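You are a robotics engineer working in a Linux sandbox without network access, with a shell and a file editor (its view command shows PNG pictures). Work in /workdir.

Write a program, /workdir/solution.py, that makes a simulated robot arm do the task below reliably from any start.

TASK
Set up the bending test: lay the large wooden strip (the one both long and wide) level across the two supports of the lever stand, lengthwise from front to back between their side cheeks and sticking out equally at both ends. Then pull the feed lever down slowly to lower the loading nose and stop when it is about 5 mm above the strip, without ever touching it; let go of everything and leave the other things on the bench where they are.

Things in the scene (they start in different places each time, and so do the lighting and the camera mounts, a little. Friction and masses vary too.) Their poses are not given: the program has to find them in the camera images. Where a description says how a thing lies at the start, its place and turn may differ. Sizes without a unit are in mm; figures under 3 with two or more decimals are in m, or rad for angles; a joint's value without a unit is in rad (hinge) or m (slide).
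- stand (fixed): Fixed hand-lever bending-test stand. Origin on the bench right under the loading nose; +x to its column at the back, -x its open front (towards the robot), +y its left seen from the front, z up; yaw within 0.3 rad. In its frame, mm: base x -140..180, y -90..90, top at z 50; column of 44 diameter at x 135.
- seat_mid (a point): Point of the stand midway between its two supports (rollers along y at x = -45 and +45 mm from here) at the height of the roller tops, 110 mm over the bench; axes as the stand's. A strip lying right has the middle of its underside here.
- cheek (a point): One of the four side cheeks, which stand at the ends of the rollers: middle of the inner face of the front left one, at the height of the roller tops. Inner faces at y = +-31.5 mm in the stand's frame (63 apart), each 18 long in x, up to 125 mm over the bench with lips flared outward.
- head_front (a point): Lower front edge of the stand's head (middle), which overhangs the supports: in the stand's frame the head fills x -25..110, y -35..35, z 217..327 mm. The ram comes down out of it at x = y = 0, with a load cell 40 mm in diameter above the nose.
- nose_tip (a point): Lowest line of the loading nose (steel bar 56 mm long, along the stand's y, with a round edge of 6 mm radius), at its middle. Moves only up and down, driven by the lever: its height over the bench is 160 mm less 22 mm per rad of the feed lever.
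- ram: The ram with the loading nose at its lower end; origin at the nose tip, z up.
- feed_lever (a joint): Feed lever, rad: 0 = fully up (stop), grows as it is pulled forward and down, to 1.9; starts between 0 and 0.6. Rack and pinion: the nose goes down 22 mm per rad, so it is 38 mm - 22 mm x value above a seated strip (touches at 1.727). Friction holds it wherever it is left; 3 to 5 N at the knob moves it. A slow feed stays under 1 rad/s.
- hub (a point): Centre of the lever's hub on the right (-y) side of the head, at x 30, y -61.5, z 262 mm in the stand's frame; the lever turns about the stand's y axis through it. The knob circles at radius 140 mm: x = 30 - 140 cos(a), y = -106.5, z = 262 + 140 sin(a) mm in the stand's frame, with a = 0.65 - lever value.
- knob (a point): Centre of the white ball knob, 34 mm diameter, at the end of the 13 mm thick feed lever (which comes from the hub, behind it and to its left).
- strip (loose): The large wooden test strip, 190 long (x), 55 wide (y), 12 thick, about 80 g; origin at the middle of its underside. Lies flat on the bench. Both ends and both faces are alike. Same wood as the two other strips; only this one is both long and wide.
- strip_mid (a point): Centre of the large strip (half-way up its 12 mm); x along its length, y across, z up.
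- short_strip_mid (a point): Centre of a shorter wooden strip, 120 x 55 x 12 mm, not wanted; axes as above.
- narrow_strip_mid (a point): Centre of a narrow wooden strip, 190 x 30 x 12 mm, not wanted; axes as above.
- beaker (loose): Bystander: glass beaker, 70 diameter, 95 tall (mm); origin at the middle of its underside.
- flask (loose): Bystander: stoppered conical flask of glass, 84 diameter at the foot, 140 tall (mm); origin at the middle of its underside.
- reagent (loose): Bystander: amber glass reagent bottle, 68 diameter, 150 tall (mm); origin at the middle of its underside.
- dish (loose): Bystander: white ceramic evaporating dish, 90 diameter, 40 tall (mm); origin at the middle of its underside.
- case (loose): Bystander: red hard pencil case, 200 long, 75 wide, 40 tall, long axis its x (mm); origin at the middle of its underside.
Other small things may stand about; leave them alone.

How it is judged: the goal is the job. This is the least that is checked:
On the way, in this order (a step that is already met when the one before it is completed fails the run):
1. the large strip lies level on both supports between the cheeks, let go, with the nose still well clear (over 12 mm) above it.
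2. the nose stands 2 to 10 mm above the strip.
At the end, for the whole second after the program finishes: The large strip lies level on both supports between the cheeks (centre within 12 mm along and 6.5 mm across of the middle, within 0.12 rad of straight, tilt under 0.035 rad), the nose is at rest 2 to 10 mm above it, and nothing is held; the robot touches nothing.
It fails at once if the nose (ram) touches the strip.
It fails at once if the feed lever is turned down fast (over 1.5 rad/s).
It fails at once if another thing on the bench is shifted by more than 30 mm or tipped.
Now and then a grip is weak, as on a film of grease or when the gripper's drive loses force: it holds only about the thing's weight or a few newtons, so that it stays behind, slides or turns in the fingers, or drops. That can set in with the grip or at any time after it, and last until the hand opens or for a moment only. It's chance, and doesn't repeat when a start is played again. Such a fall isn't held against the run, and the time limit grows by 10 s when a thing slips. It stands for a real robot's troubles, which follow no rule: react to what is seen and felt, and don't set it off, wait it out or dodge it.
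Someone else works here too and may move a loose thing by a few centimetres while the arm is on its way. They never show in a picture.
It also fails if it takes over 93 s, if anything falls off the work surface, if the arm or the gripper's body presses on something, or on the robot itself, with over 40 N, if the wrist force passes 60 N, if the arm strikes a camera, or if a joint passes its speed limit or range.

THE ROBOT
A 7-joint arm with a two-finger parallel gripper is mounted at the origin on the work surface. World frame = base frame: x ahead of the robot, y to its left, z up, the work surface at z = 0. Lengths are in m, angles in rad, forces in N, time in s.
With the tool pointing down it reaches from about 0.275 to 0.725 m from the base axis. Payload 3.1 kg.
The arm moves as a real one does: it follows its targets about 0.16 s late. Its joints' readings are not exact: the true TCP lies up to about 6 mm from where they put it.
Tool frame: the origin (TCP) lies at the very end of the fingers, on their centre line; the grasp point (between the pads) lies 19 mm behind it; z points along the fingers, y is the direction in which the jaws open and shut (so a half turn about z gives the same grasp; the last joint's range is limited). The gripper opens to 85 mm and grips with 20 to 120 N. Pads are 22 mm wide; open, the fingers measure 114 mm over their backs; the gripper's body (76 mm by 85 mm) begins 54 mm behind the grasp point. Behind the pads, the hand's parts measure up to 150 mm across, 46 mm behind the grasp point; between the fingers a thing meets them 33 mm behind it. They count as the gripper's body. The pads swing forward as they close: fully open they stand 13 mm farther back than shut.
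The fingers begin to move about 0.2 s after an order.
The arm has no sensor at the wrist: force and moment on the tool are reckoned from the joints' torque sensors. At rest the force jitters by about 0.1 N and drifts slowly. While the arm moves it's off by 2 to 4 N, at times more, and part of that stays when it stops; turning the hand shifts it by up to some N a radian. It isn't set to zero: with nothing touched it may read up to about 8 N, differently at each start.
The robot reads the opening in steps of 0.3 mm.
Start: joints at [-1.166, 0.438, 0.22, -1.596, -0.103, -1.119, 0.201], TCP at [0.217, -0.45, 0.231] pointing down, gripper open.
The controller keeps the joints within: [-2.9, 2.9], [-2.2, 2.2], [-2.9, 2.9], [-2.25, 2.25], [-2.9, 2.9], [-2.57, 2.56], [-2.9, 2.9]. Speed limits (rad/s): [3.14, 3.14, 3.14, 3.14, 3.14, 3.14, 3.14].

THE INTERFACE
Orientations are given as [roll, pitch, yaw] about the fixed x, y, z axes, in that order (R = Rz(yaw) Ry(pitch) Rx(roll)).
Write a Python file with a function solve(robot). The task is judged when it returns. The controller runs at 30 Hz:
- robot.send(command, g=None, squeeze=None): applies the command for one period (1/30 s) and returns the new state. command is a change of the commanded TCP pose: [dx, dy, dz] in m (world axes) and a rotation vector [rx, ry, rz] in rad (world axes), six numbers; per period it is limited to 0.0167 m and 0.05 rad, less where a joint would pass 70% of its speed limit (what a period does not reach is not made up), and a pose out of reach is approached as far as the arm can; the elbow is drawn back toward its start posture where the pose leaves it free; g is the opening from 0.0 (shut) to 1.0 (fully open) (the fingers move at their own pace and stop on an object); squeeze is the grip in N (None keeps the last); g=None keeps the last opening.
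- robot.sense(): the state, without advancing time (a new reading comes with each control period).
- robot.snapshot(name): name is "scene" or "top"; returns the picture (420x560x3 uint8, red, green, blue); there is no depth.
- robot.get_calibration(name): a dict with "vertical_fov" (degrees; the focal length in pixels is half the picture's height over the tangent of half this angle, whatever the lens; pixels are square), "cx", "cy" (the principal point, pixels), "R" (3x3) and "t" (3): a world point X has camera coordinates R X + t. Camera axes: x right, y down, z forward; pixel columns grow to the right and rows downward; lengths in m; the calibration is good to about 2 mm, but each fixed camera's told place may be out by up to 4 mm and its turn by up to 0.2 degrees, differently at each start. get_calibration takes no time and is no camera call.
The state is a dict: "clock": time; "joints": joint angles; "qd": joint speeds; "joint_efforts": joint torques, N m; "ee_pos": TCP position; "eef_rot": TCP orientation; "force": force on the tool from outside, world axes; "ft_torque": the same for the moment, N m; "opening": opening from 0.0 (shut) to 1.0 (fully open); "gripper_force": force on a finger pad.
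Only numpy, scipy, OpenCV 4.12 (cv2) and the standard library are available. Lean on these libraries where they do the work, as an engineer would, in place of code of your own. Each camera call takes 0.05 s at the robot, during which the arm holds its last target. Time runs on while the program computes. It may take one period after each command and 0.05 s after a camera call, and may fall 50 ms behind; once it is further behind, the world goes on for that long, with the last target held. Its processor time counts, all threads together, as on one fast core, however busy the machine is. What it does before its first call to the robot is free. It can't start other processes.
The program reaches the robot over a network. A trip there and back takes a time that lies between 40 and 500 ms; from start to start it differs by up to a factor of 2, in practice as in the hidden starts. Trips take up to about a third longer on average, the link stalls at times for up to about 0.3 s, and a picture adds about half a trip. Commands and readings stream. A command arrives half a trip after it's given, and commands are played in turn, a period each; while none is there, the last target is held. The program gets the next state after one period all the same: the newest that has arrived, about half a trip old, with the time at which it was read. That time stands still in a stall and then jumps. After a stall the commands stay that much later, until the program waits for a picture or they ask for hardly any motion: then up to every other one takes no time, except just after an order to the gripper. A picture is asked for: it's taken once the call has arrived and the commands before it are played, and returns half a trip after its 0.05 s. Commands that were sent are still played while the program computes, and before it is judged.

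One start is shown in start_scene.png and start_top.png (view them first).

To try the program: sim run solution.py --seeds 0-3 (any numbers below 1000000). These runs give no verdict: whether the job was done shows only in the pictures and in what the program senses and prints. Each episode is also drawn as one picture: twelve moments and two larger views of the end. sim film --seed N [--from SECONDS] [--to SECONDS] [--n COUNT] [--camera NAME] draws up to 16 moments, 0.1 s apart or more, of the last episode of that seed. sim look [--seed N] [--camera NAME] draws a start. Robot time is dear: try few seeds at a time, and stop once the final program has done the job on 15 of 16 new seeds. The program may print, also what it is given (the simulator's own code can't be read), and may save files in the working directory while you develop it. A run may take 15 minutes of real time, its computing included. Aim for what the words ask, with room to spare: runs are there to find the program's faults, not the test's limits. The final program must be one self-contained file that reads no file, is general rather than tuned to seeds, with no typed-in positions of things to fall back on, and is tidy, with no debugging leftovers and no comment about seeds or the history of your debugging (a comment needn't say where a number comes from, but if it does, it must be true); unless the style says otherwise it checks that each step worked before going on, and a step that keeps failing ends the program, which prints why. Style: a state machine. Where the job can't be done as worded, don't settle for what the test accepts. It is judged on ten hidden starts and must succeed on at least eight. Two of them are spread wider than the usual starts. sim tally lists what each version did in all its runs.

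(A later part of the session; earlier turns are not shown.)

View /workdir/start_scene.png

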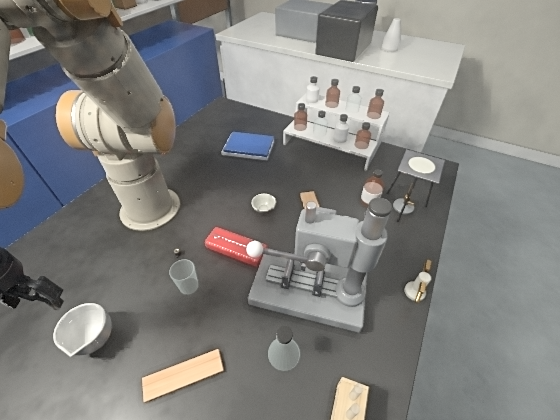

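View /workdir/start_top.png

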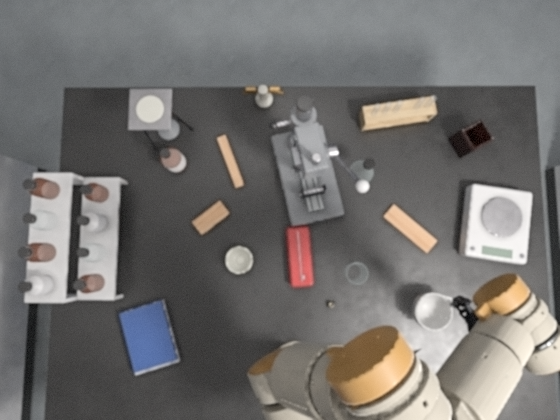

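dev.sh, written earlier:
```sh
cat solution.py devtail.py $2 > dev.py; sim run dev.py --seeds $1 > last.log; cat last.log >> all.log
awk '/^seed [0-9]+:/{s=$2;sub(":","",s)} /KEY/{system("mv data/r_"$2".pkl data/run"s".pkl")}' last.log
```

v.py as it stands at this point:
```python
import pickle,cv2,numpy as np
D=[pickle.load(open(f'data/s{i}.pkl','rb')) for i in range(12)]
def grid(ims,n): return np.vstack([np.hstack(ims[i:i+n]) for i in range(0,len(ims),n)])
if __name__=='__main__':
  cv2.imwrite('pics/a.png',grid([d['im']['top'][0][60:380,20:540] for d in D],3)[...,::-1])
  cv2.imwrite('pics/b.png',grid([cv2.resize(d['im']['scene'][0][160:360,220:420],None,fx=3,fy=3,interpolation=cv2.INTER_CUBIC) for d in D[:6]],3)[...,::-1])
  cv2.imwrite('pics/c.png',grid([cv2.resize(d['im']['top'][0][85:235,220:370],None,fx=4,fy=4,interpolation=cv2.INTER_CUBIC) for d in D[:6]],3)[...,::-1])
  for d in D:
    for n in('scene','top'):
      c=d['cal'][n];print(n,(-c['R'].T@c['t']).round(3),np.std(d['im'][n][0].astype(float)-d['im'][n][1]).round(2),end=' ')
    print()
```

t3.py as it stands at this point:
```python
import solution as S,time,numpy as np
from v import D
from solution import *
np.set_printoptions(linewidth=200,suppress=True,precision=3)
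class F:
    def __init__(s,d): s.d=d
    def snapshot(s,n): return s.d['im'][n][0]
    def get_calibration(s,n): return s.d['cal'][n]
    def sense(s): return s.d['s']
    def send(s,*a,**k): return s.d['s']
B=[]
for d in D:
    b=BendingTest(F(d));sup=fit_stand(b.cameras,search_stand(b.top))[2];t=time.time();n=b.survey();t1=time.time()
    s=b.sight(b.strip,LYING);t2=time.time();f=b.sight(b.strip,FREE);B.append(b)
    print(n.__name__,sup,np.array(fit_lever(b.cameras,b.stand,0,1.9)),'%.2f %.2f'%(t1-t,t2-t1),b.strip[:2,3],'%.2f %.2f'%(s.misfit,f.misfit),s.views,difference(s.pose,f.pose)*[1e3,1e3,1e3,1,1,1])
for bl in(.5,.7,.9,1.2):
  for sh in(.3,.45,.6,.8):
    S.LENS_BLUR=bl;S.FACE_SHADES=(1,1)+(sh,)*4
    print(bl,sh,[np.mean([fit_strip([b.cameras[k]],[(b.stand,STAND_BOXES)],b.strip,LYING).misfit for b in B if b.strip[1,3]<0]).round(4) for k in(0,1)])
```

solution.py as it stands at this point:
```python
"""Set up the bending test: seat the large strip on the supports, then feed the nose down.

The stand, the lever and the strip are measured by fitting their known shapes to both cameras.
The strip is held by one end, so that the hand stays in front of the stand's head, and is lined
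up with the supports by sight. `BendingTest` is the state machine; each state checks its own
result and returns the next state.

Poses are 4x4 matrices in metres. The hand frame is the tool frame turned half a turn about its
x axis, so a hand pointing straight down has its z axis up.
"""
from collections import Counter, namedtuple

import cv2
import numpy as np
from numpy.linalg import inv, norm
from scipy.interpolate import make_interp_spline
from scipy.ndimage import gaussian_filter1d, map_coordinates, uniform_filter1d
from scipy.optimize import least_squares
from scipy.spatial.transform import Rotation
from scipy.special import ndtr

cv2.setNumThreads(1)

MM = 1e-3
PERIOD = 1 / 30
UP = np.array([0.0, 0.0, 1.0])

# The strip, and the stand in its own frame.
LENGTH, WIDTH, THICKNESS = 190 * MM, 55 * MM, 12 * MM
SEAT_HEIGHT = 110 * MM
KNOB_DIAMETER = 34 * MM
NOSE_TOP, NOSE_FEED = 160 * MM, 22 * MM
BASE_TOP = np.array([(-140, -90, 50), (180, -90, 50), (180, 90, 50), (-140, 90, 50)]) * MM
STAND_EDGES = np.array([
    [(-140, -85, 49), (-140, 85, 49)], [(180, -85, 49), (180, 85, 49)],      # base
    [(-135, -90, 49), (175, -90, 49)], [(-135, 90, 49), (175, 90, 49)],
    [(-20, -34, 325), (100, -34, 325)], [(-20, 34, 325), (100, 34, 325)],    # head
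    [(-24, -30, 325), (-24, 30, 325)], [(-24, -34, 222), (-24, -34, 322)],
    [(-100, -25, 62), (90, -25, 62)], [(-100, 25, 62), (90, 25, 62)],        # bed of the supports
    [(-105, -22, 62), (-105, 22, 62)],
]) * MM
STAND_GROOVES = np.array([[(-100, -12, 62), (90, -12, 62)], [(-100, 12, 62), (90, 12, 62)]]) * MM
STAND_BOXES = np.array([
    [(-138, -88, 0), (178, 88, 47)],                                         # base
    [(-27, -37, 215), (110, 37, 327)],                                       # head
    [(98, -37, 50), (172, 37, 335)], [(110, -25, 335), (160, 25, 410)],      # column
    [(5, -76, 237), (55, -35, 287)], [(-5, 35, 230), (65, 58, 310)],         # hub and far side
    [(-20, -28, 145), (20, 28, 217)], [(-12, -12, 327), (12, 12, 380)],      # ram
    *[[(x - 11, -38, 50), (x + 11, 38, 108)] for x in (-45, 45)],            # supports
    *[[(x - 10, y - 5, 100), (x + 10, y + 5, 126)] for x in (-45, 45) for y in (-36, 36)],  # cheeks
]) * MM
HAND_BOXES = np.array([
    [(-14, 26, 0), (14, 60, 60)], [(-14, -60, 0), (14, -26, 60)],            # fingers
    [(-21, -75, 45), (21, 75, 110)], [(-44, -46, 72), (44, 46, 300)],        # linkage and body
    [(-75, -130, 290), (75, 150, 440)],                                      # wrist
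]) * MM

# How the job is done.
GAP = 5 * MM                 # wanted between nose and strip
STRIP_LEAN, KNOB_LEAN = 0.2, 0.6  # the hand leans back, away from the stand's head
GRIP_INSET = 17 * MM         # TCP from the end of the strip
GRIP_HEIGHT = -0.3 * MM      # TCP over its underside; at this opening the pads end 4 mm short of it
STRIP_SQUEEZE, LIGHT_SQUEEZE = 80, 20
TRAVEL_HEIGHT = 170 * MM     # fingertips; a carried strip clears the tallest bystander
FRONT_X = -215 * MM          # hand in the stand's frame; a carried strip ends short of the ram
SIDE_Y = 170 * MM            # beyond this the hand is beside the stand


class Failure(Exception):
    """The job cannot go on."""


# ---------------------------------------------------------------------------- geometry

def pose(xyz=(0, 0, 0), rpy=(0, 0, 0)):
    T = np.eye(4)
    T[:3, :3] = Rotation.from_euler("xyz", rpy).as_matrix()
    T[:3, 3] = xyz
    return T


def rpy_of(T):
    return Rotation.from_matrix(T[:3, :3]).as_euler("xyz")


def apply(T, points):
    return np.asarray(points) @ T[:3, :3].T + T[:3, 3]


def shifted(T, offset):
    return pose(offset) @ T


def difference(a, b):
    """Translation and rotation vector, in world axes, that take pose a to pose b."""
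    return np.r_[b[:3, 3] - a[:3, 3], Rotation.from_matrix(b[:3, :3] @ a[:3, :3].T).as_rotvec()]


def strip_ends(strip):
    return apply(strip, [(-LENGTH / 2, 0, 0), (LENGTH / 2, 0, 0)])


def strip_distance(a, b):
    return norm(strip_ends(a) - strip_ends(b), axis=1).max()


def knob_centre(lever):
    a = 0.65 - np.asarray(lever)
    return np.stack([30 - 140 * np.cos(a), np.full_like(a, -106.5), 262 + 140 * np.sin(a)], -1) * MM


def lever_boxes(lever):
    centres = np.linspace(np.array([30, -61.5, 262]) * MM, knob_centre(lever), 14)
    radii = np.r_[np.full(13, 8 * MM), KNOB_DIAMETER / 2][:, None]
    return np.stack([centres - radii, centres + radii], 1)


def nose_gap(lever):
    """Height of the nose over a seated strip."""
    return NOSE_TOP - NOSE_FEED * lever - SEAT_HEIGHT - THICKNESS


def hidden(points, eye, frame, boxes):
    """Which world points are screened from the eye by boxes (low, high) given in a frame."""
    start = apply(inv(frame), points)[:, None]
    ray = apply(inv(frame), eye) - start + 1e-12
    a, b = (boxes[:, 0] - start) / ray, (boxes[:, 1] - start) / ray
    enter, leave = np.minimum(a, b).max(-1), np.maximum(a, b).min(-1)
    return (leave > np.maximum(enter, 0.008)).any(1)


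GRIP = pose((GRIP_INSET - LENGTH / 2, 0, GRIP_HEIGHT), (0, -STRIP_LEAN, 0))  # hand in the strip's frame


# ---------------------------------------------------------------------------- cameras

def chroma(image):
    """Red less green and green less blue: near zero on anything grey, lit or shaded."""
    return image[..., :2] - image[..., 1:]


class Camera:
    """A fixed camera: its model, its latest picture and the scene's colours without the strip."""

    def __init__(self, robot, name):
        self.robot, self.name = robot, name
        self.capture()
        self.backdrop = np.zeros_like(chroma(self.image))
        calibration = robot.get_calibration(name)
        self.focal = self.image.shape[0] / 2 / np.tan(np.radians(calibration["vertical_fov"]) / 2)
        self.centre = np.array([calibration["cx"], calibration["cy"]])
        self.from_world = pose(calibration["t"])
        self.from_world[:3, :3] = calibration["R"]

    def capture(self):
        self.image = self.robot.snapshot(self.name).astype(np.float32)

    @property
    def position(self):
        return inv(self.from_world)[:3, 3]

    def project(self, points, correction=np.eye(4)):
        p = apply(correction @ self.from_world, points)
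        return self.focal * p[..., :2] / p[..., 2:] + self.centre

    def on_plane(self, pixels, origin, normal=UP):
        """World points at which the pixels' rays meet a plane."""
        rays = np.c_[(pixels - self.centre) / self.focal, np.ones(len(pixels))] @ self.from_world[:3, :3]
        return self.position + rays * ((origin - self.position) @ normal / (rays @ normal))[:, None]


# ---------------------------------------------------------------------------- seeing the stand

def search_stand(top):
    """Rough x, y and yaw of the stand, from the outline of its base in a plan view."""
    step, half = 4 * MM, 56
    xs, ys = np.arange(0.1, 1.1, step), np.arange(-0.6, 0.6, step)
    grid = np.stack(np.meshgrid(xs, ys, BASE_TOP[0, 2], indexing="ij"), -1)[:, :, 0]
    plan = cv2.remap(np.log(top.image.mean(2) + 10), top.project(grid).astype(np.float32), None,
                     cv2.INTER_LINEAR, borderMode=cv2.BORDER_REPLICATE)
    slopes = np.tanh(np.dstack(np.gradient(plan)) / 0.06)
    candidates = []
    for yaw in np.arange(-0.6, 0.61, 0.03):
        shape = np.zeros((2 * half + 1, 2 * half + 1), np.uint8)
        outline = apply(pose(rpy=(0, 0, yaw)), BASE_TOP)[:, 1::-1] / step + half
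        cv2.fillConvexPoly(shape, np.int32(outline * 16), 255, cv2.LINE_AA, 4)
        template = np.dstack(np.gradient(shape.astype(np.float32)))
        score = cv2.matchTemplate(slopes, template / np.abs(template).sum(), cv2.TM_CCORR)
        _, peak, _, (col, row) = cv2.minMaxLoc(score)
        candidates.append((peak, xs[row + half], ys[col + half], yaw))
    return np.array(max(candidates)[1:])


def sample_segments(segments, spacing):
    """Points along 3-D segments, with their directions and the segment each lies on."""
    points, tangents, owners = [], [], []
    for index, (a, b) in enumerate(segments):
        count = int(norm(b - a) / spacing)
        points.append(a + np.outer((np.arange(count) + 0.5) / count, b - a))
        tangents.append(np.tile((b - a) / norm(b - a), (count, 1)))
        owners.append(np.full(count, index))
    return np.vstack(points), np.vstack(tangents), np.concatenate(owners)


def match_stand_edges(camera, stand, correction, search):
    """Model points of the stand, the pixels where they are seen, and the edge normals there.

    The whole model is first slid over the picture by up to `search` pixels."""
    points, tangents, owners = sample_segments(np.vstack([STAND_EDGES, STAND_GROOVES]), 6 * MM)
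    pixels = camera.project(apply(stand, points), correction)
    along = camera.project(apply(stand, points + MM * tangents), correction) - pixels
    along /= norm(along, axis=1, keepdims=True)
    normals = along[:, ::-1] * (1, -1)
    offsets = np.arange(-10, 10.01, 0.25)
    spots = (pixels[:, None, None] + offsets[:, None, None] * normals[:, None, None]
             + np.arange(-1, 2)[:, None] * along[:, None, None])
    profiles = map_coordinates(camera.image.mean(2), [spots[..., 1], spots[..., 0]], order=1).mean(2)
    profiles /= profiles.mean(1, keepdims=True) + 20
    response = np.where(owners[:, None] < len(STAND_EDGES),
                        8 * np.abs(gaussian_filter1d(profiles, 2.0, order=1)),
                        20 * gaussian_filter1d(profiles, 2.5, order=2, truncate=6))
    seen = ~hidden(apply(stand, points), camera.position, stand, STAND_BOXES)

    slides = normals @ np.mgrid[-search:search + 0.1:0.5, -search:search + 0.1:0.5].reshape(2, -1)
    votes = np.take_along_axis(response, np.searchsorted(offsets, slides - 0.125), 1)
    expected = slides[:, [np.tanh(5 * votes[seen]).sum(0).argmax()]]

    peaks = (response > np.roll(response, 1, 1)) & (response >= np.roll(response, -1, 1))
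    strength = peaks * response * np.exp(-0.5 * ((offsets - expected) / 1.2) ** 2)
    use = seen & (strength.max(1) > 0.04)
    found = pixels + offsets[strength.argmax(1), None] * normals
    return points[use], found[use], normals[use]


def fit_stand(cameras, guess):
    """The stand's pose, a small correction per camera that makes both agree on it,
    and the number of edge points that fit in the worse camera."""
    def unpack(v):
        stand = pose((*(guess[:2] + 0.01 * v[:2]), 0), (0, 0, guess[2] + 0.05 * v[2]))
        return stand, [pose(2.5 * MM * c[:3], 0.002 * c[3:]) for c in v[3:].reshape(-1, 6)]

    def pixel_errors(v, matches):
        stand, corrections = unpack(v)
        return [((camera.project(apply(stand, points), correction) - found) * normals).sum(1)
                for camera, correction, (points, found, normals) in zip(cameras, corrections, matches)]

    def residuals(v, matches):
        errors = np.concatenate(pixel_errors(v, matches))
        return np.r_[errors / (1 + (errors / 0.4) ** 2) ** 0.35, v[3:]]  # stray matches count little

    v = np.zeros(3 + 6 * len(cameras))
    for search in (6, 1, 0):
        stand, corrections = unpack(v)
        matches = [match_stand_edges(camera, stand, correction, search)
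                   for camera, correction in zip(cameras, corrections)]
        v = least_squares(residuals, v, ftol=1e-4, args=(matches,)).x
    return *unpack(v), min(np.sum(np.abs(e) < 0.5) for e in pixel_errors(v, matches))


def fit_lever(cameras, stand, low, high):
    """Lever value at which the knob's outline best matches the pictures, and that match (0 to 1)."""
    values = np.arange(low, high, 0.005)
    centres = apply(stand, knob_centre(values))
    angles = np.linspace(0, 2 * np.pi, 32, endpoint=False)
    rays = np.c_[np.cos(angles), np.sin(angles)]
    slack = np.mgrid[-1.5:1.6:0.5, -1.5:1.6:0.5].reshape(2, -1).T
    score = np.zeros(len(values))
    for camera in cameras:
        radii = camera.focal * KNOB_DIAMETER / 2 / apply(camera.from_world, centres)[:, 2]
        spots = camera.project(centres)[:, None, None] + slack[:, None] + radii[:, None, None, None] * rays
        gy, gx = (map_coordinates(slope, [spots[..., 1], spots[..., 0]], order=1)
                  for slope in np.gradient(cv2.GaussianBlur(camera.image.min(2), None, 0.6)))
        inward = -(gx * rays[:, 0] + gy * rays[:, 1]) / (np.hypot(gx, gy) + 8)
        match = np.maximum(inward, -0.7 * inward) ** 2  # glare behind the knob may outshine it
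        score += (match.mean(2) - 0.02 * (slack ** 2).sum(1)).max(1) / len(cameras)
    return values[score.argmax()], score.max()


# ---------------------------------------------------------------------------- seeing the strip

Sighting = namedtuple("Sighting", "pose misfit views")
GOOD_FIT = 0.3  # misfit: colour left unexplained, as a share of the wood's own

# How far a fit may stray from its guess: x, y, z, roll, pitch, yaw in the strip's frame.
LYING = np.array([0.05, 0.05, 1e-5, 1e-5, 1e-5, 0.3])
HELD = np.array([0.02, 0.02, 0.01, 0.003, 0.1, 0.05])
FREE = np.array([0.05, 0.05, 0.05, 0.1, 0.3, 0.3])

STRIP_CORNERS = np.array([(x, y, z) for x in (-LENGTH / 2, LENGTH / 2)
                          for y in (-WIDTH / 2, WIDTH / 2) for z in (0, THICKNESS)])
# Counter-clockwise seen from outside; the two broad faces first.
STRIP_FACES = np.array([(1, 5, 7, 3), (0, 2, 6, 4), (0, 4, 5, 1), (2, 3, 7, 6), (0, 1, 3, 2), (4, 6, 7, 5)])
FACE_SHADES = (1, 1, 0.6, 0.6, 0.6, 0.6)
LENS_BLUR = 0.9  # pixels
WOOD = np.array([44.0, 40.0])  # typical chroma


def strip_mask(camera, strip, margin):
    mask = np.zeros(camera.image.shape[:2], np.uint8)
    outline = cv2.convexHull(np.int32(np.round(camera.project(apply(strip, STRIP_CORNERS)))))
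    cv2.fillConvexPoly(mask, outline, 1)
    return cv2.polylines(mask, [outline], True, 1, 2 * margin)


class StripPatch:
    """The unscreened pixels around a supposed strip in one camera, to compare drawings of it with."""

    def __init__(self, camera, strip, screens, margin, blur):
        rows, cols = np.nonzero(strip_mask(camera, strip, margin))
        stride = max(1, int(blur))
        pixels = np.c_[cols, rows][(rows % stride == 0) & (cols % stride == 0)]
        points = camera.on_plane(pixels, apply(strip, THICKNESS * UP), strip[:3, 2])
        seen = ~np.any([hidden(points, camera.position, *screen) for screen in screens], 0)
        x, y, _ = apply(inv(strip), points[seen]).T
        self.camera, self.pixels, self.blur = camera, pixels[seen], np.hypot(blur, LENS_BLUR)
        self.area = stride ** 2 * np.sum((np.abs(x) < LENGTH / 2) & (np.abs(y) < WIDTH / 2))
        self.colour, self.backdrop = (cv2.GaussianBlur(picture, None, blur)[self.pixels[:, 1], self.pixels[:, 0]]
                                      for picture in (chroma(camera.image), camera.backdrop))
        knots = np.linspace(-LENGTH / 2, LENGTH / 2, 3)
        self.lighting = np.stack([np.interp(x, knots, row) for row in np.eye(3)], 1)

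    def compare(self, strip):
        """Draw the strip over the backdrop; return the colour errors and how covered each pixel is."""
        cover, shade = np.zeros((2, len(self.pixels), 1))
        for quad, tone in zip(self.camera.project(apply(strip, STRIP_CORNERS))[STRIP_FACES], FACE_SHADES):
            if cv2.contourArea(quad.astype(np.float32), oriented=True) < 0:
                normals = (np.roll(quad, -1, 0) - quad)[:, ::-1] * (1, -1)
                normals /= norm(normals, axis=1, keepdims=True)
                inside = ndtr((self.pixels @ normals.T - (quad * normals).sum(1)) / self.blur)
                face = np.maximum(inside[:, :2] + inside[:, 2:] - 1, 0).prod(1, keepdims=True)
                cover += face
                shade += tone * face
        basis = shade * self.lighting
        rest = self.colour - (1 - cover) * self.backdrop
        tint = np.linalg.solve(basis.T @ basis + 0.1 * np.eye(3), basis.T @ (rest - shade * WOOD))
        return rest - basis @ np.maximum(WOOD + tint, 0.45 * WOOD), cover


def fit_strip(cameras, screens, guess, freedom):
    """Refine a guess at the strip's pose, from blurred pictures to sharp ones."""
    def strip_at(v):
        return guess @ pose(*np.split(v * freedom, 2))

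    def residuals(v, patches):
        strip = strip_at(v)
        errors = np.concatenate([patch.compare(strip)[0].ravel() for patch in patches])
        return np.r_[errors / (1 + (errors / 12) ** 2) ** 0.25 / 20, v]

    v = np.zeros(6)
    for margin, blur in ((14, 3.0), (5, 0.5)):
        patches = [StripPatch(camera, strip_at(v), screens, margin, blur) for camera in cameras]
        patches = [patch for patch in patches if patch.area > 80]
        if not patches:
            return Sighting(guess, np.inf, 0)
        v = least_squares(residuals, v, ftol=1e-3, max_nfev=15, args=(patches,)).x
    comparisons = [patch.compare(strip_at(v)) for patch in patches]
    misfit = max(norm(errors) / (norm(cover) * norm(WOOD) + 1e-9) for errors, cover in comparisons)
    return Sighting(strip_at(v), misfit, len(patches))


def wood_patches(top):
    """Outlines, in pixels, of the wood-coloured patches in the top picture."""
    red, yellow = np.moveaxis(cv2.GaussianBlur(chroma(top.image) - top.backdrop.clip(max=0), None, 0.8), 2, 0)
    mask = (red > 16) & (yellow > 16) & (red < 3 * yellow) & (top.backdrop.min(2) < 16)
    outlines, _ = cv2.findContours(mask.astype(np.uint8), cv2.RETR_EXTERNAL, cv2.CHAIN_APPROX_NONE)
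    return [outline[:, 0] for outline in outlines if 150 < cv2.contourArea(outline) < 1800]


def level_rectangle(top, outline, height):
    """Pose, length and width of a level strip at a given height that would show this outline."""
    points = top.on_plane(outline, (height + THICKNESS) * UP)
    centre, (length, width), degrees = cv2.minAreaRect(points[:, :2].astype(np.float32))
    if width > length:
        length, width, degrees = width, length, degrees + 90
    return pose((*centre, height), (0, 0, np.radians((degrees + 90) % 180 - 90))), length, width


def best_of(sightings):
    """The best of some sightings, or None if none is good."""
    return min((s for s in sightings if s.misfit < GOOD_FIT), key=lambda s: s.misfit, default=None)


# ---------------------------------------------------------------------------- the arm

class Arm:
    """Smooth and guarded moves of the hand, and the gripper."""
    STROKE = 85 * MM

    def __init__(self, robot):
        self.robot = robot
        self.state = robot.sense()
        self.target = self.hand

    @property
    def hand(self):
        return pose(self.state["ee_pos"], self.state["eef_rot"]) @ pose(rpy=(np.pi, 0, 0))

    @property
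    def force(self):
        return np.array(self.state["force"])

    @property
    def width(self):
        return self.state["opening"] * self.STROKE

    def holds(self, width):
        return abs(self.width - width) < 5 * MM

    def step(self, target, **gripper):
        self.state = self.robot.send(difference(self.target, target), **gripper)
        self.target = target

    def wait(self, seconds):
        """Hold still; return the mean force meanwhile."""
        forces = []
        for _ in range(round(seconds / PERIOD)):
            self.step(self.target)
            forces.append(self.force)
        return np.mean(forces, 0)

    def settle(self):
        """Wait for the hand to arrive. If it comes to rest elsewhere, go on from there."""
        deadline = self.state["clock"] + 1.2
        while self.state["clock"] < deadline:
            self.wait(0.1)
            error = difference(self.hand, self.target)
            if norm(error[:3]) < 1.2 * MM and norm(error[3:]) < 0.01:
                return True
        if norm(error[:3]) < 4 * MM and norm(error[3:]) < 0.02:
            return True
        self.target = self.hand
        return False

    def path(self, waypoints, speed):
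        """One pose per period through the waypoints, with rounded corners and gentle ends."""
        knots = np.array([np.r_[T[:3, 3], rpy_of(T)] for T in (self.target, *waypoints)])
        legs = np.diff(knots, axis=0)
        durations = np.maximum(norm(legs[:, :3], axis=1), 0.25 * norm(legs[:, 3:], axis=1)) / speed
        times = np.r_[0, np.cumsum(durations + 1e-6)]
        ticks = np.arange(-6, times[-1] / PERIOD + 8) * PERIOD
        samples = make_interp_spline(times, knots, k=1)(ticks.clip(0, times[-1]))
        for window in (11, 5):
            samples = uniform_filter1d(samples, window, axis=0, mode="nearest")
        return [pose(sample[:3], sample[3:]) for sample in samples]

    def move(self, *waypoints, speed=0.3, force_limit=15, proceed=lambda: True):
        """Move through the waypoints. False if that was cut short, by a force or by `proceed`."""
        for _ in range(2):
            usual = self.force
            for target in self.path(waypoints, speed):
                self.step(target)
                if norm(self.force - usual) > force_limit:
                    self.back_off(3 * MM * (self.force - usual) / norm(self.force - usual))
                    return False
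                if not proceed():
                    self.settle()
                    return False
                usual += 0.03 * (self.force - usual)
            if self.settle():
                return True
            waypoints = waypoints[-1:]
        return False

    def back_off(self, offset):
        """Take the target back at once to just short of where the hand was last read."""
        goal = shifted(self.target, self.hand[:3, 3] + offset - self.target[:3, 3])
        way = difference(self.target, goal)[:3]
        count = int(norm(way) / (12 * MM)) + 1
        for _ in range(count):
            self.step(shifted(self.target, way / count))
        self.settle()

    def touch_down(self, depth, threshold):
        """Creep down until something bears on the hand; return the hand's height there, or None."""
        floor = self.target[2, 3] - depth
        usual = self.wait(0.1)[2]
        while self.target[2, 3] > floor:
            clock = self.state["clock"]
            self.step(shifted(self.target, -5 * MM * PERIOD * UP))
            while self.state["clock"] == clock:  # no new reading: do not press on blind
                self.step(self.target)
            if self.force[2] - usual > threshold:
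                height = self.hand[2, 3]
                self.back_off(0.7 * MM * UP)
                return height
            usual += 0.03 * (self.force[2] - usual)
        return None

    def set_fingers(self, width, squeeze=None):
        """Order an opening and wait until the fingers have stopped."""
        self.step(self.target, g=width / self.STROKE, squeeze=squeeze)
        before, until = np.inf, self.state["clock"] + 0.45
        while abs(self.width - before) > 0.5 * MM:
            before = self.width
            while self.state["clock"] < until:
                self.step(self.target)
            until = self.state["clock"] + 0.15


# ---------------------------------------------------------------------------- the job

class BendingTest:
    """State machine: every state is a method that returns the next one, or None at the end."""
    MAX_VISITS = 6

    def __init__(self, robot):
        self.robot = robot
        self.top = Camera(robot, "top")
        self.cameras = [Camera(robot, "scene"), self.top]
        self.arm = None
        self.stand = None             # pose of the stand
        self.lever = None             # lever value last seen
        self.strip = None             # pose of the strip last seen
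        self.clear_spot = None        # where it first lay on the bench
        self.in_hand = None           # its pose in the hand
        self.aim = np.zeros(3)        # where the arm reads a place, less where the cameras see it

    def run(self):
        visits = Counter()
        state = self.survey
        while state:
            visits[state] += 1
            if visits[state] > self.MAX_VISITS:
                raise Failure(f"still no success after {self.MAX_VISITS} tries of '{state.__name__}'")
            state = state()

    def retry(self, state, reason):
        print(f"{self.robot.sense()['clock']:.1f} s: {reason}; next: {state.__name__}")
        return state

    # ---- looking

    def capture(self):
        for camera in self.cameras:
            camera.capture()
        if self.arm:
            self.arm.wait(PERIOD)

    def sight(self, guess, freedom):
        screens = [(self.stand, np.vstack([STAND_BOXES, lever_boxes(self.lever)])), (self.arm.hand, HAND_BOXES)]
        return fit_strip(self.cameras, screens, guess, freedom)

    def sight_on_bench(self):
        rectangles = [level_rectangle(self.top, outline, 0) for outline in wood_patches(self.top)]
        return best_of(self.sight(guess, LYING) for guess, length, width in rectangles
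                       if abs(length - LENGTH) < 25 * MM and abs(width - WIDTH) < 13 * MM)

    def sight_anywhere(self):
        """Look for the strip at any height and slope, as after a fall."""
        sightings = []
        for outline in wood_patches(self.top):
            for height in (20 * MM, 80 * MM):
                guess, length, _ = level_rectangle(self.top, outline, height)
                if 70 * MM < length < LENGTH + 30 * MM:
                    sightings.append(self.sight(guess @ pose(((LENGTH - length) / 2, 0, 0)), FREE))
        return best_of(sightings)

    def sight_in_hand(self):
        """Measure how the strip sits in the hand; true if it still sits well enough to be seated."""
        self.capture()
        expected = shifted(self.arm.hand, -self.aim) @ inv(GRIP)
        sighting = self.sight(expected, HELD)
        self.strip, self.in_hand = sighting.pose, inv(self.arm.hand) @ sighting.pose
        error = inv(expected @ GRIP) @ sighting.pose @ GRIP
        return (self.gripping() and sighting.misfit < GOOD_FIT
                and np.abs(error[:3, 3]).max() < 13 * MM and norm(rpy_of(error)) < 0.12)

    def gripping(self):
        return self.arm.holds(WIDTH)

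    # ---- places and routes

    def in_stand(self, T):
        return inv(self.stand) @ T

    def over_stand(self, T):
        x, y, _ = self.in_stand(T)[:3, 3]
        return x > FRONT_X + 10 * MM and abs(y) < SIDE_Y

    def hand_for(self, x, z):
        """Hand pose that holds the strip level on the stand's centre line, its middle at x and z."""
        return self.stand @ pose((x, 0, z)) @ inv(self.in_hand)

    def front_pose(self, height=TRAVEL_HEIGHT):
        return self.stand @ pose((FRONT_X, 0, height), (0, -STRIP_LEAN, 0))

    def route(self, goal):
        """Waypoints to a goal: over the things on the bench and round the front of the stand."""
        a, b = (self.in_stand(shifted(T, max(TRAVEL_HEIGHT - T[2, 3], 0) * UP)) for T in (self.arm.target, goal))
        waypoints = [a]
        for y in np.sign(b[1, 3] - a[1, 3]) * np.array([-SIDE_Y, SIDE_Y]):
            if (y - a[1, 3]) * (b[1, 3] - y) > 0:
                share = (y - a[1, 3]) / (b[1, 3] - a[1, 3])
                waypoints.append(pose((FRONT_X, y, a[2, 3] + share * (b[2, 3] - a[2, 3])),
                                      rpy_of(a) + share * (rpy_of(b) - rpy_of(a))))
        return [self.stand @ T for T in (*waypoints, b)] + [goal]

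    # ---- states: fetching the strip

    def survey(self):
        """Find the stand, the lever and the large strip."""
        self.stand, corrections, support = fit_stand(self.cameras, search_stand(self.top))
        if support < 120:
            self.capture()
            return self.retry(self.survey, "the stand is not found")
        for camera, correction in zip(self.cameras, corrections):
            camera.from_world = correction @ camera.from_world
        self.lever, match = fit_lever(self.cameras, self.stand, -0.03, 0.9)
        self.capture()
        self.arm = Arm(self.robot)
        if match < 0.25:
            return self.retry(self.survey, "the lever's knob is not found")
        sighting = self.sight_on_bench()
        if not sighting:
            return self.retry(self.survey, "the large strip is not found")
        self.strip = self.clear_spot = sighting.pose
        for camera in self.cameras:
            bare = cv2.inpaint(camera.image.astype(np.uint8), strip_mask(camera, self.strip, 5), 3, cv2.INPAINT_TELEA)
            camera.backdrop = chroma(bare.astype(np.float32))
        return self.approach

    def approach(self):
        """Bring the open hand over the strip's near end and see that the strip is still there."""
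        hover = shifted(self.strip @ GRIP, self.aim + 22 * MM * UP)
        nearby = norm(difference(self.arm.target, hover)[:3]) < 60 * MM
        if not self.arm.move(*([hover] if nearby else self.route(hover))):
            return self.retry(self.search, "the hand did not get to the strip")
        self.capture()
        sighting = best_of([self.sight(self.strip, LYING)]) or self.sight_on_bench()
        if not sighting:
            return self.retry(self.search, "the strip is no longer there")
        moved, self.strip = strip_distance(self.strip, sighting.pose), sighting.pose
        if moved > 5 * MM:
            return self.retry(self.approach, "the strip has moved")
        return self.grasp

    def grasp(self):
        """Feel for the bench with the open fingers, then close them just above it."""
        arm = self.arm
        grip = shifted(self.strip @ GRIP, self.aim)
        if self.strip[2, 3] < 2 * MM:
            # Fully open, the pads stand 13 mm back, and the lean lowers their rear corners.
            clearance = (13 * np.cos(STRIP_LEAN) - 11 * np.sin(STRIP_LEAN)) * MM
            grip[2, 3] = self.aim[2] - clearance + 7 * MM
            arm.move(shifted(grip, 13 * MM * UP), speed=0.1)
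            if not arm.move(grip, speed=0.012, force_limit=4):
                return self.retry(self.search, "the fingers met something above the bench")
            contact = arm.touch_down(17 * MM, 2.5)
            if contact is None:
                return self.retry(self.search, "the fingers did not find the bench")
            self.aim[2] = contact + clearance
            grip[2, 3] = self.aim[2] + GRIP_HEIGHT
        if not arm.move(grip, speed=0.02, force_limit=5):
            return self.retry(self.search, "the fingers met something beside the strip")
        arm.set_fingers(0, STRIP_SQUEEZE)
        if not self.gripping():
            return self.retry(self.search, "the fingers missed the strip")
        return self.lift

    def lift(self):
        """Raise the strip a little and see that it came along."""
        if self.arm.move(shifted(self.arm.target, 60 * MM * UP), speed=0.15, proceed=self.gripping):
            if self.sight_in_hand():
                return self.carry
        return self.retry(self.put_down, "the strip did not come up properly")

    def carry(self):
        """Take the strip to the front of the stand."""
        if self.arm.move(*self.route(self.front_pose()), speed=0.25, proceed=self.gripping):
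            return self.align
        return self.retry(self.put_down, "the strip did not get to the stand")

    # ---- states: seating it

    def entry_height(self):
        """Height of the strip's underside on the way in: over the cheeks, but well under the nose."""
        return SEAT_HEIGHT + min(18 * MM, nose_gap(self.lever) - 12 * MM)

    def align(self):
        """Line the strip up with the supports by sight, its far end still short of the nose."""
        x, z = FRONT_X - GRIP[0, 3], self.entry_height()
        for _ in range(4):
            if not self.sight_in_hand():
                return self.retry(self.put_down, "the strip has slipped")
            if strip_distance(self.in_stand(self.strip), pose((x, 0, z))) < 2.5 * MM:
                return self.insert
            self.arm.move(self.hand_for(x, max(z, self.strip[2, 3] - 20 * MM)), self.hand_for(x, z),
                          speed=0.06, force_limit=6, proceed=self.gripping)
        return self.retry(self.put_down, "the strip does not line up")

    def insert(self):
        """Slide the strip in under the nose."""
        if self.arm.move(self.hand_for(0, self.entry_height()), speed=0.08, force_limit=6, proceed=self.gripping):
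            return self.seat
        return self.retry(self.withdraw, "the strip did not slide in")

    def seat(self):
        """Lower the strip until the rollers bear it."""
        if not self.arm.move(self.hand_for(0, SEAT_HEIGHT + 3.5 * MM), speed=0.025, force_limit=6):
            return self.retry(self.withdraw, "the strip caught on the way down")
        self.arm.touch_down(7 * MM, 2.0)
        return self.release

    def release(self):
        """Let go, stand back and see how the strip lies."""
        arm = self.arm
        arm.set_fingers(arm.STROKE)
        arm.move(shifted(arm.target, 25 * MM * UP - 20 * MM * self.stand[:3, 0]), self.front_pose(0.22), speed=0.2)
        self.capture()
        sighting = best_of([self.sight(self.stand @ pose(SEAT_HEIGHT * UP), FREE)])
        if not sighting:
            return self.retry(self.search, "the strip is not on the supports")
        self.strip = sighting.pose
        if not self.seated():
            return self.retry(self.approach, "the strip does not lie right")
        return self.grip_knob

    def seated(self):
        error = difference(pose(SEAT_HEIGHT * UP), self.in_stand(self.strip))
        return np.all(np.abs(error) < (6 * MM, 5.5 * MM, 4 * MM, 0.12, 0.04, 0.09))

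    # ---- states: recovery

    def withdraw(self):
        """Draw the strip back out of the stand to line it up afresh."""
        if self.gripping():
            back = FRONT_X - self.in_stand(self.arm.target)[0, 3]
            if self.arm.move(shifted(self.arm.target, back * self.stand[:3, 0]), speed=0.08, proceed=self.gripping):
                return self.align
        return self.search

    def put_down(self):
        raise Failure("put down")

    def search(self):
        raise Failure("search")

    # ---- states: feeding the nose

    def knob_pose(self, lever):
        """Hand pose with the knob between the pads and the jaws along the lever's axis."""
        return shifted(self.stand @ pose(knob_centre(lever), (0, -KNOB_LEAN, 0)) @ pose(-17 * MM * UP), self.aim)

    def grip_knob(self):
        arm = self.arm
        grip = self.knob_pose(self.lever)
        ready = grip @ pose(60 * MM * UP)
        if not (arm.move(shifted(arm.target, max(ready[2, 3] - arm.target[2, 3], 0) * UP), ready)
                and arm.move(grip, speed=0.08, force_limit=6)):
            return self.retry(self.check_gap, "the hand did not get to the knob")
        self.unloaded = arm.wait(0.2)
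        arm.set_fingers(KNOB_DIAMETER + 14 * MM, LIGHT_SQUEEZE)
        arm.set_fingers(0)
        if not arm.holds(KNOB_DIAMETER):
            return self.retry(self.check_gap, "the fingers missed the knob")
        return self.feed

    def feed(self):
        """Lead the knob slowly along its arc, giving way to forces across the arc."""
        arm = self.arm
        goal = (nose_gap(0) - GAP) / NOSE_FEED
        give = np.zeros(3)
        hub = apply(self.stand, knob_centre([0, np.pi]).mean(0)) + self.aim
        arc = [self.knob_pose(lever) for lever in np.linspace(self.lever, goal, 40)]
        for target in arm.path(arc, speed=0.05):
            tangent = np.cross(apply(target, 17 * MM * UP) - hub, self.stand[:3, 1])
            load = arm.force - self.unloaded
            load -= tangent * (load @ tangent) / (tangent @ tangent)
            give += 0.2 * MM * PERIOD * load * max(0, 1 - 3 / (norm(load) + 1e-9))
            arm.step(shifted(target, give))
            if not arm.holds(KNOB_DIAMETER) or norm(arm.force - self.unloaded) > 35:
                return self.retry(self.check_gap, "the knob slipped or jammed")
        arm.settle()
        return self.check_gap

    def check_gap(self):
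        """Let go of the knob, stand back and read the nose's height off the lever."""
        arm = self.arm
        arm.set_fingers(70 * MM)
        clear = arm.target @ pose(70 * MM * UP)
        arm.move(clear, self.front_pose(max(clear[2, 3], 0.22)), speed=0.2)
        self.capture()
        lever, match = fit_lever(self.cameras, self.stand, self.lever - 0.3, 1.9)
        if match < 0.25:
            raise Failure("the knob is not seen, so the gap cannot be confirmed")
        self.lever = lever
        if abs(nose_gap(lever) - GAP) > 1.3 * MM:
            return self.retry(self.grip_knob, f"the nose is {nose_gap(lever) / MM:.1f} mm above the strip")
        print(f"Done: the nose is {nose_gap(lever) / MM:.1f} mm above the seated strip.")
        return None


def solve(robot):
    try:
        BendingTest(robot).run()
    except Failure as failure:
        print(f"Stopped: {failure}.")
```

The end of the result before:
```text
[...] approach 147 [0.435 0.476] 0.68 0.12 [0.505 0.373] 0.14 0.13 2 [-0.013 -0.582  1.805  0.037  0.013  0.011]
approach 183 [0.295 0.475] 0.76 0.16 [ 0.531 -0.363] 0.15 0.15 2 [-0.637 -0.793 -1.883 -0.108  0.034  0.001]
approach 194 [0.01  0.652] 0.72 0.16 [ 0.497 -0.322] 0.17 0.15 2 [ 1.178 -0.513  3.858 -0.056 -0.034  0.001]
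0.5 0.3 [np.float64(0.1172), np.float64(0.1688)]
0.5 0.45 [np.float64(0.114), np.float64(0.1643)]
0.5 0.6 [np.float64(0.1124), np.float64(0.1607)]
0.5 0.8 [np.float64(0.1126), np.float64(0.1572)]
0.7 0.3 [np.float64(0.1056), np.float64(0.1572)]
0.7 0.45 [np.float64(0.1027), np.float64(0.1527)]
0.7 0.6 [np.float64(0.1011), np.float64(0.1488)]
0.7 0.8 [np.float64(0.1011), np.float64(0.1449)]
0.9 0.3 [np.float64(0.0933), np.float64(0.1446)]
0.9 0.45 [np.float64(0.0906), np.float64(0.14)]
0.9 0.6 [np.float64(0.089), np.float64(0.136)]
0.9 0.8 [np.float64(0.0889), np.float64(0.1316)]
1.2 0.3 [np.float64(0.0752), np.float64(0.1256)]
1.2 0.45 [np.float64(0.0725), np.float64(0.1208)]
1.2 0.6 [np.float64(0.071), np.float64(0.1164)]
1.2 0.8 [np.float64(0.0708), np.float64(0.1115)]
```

```bash
cd /workdir; sed -i 's/for bl in(.5,.7,.9,1.2)/for bl in(1.5,1.8,2.1,2.5,3)/; s/for sh in(.3,.45,.6,.8)/for sh in(.4,.6,.8)/' t3.py; cat >> t3.py <<'E'
from v import grid
o=[]
for b in (B[0],B[3],B[8]):
  for c in b.cameras:
    c0=(c.project(b.strip[:3,3])-48).astype(int);im=cv2.getRectSubPix(c.image,(97,97),tuple(map(float,c0+48)))
    for x in (im,np.repeat((im[...,:1]-im[...,2:])*2.5+40,3,2)):
        x=cv2.resize(x.clip(0,255).astype(np.uint8),None,fx=5,fy=5,interpolation=cv2.INTER_NEAREST)
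        for u in c.project(apply(b.strip,STRIP_CORNERS)): cv2.circle(x,tuple(np.int32((u-c0+.5)*5)),2,(0,255,0),-1)
        o.append(x)
cv2.imwrite('pics/a.png',grid(o,4)[...,::-1])
E
OMP_NUM_THREADS=1 python t3.py | tail -15
```

View /workdir/pics/a.png

```text
1.5 0.4 [np.float64(0.0573), np.float64(0.1044)]
1.5 0.6 [np.float64(0.0551), np.float64(0.0981)]
1.5 0.8 [np.float64(0.0549), np.float64(0.0926)]
1.8 0.4 [np.float64(0.0462), np.float64(0.0891)]
1.8 0.6 [np.float64(0.0442), np.float64(0.0824)]
1.8 0.8 [np.float64(0.0441), np.float64(0.0764)]
2.1 0.4 [np.float64(0.0436), np.float64(0.0776)]
2.1 0.6 [np.float64(0.0423), np.float64(0.071)]
2.1 0.8 [np.float64(0.0424), np.float64(0.0648)]
2.5 0.4 [np.float64(0.0531), np.float64(0.0709)]
2.5 0.6 [np.float64(0.0529), np.float64(0.0652)]
2.5 0.8 [np.float64(0.0534), np.float64(0.0599)]
3 0.4 [np.float64(0.0741), np.float64(0.0767)]
3 0.6 [np.float64(0.0745), np.float64(0.0735)]
3 0.8 [np.float64(0.0755), np.float64(0.0706)]
```

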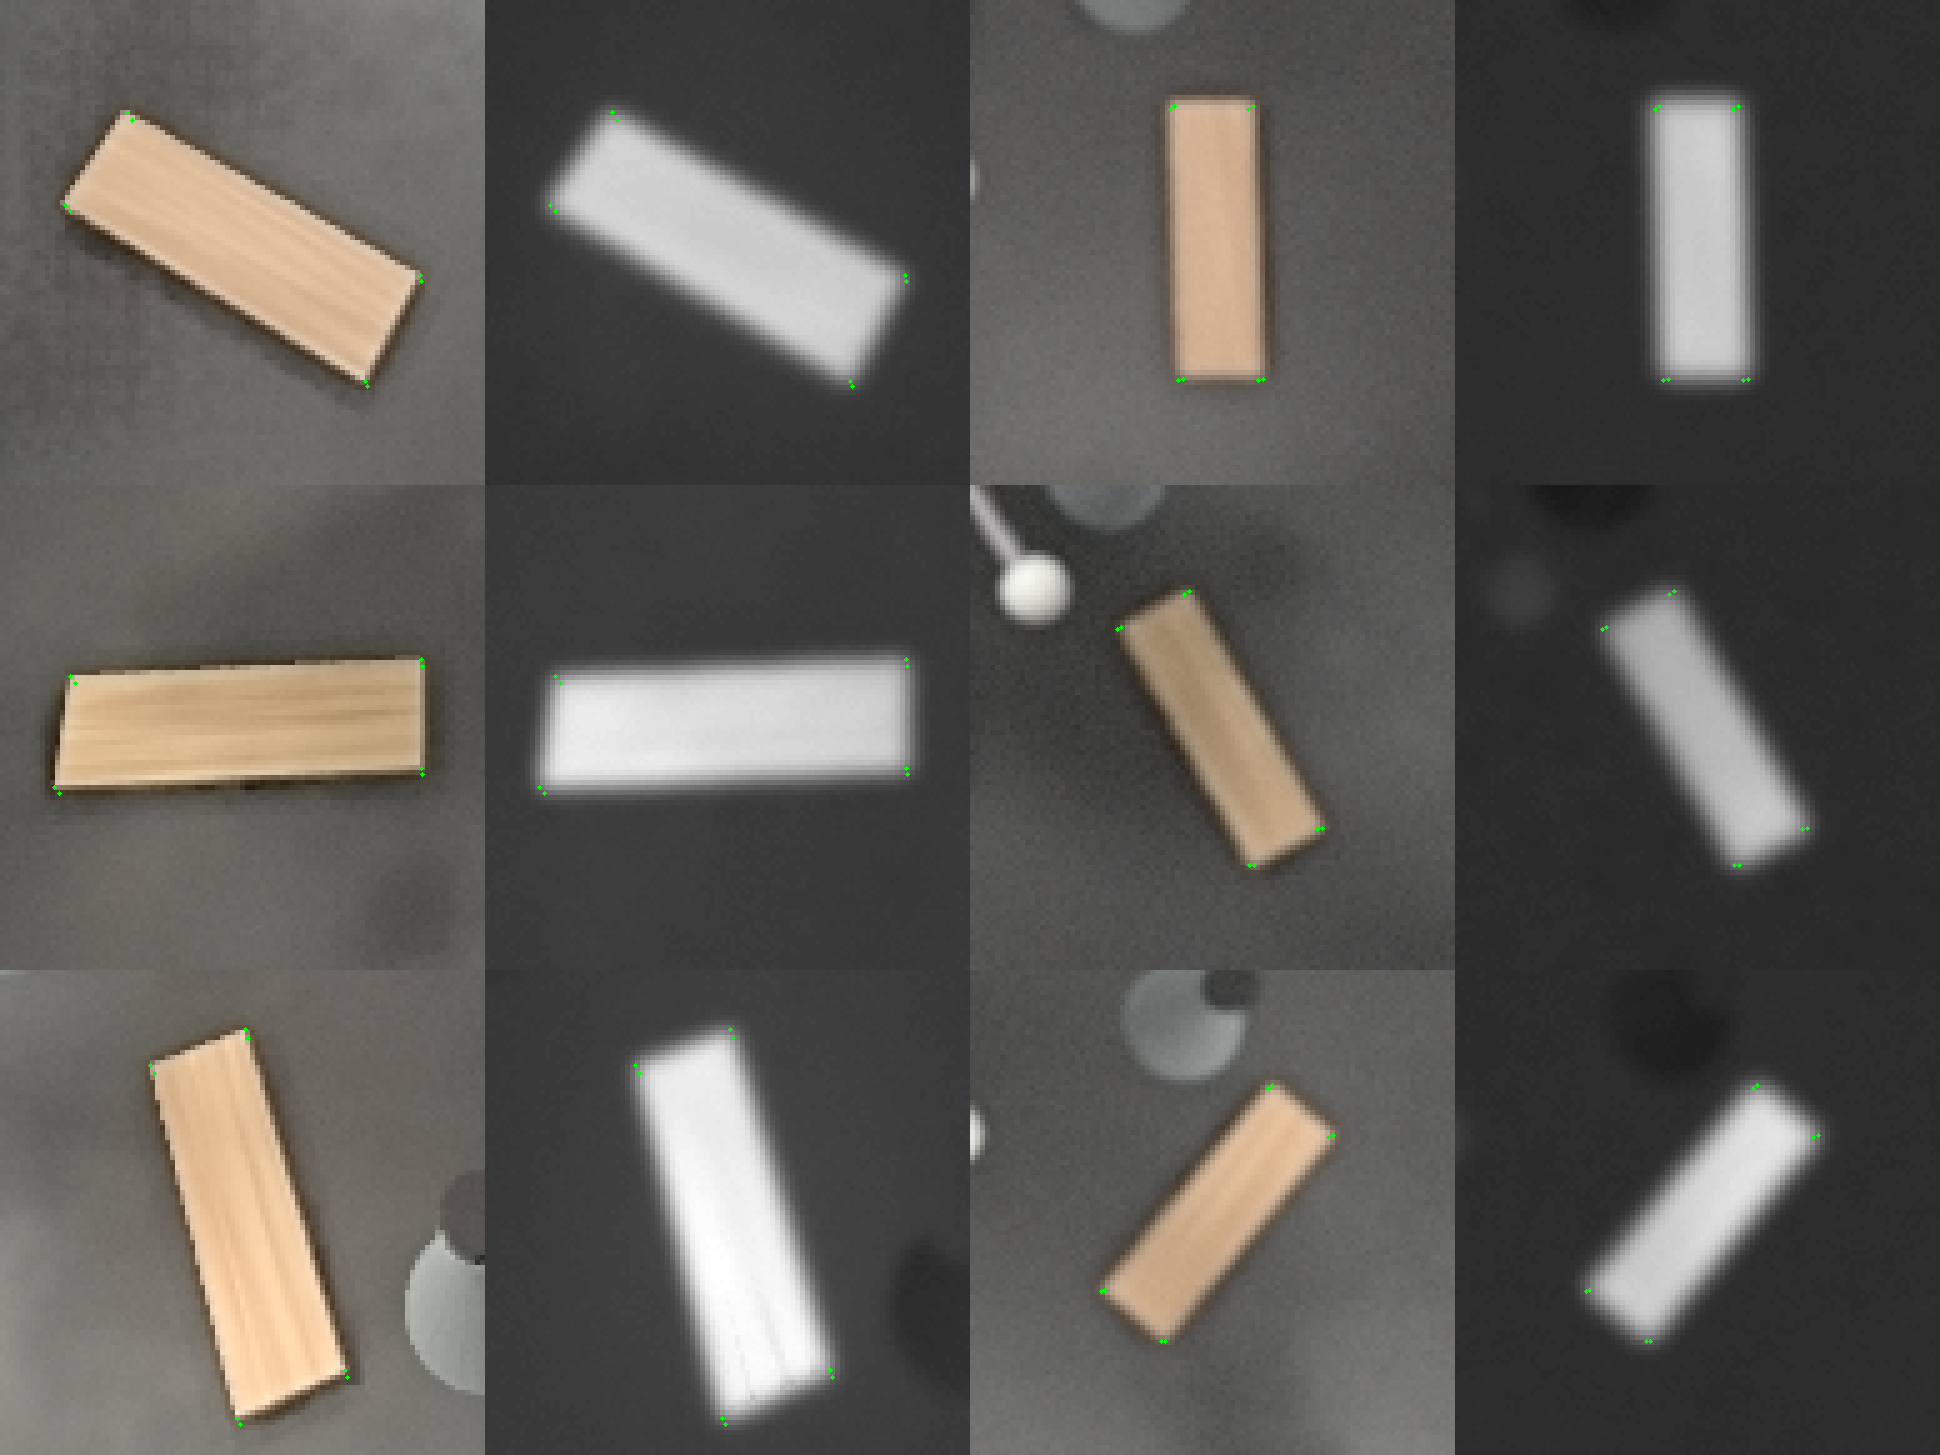

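```bash
cd /workdir; python - <<'E'
s=open('solution.py').read()
s=s.replace("LENS_BLUR = 0.9  # pixels","COLOUR_BLUR = 2.1  # pixels; the cameras smear colour more than brightness").replace("LENS_BLUR","COLOUR_BLUR").replace("0.6, 0.6, 0.6, 0.6","0.7, 0.7, 0.7, 0.7")
s=s.replace("""        seen = ~np.any([hidden(points, camera.position, *screen) for screen in screens], 0)
""","""        screened = np.any([hidden(points, camera.position, *screen) for screen in screens], 0)
        seen = KDTree(pixels[screened]).query(pixels)[0] > 1.2 * np.hypot(blur, COLOUR_BLUR)
""").replace("from scipy.spatial.transform","from scipy.spatial import KDTree\nfrom scipy.spatial.transform").replace("((14, 3.0), (5, 0.5))","((14, 2.0), (6, 0.5))")
open('solution.py','w').write(s)
E
sh dev.sh 0-1; cat last.log
```

```text
seed 0: ran (12.46 s, 0.42 s of it while the program computed)
  peaks (forces smoothed over 0.04 s; joint_speed as a share of its limit): {'wrist_N': 19.24, 'joint_speed': 0.25}
  printed:
    KEY 440213
     >survey 0.3
         see [ -48.7 -327.7    0. ] [-0.     0.     0.284] d [-2.1 -1.7  0. ] [-0.     0.     0.003] mis 0.11 (2,)
     >approach 1.0 w 85.0 aim [0. 0. 0.] lev 0.460 q4 -1.60
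         see [ -47.5 -327.4    0. ] [-0.     0.     0.287] d [ 1.2 -0.1  0. ] [-0.    -0.     0.003] mis 0.15 (2,)
     >grasp 5.1 w 85.0 aim [0. 0. 0.] lev 0.460 q4 -1.77
    11.1 s: the fingers met something beside the strip; next: search
     >search 11.1 w 85.0 aim [0.  0.  0.8] lev 0.460 q4 -1.72
    Stopped: search.
seed 1: ran (14.32 s, 0.62 s of it while the program computed)
  peaks (forces smoothed over 0.04 s; joint_speed as a share of its limit): {'wrist_N': 40.67, 'joint_speed': 0.23}
  printed:
    KEY 650625
     >survey 0.2
         see [-22.  352.8   0. ] [ 0.     0.    -0.319] d [-0.9  1.3  0. ] [ 0.     0.    -0.009] mis 0.16 (2,)
     >approach 1.1 w 85.0 aim [0. 0. 0.] lev 0.185 q4 -1.60
         see [-19.3 352.7   0. ] [ 0.     0.    -0.327] d [2.6 0.8 0. ] [ 0.     0.    -0.008] mis 0.06 (2,)
     >grasp 7.4 w 85.0 aim [0. 0. 0.] lev 0.185 q4 -1.66
    13.0 s: the fingers met something beside the strip; next: search
     >search 13.0 w 85.0 aim [0.  0.  0.8] lev 0.185 q4 -1.57
    Stopped: search.
seed 0 drawn, picture: /workdir/pics/film_16_0.png
seed 1 drawn, picture: /workdir/pics/film_16_1.png
2 run
```

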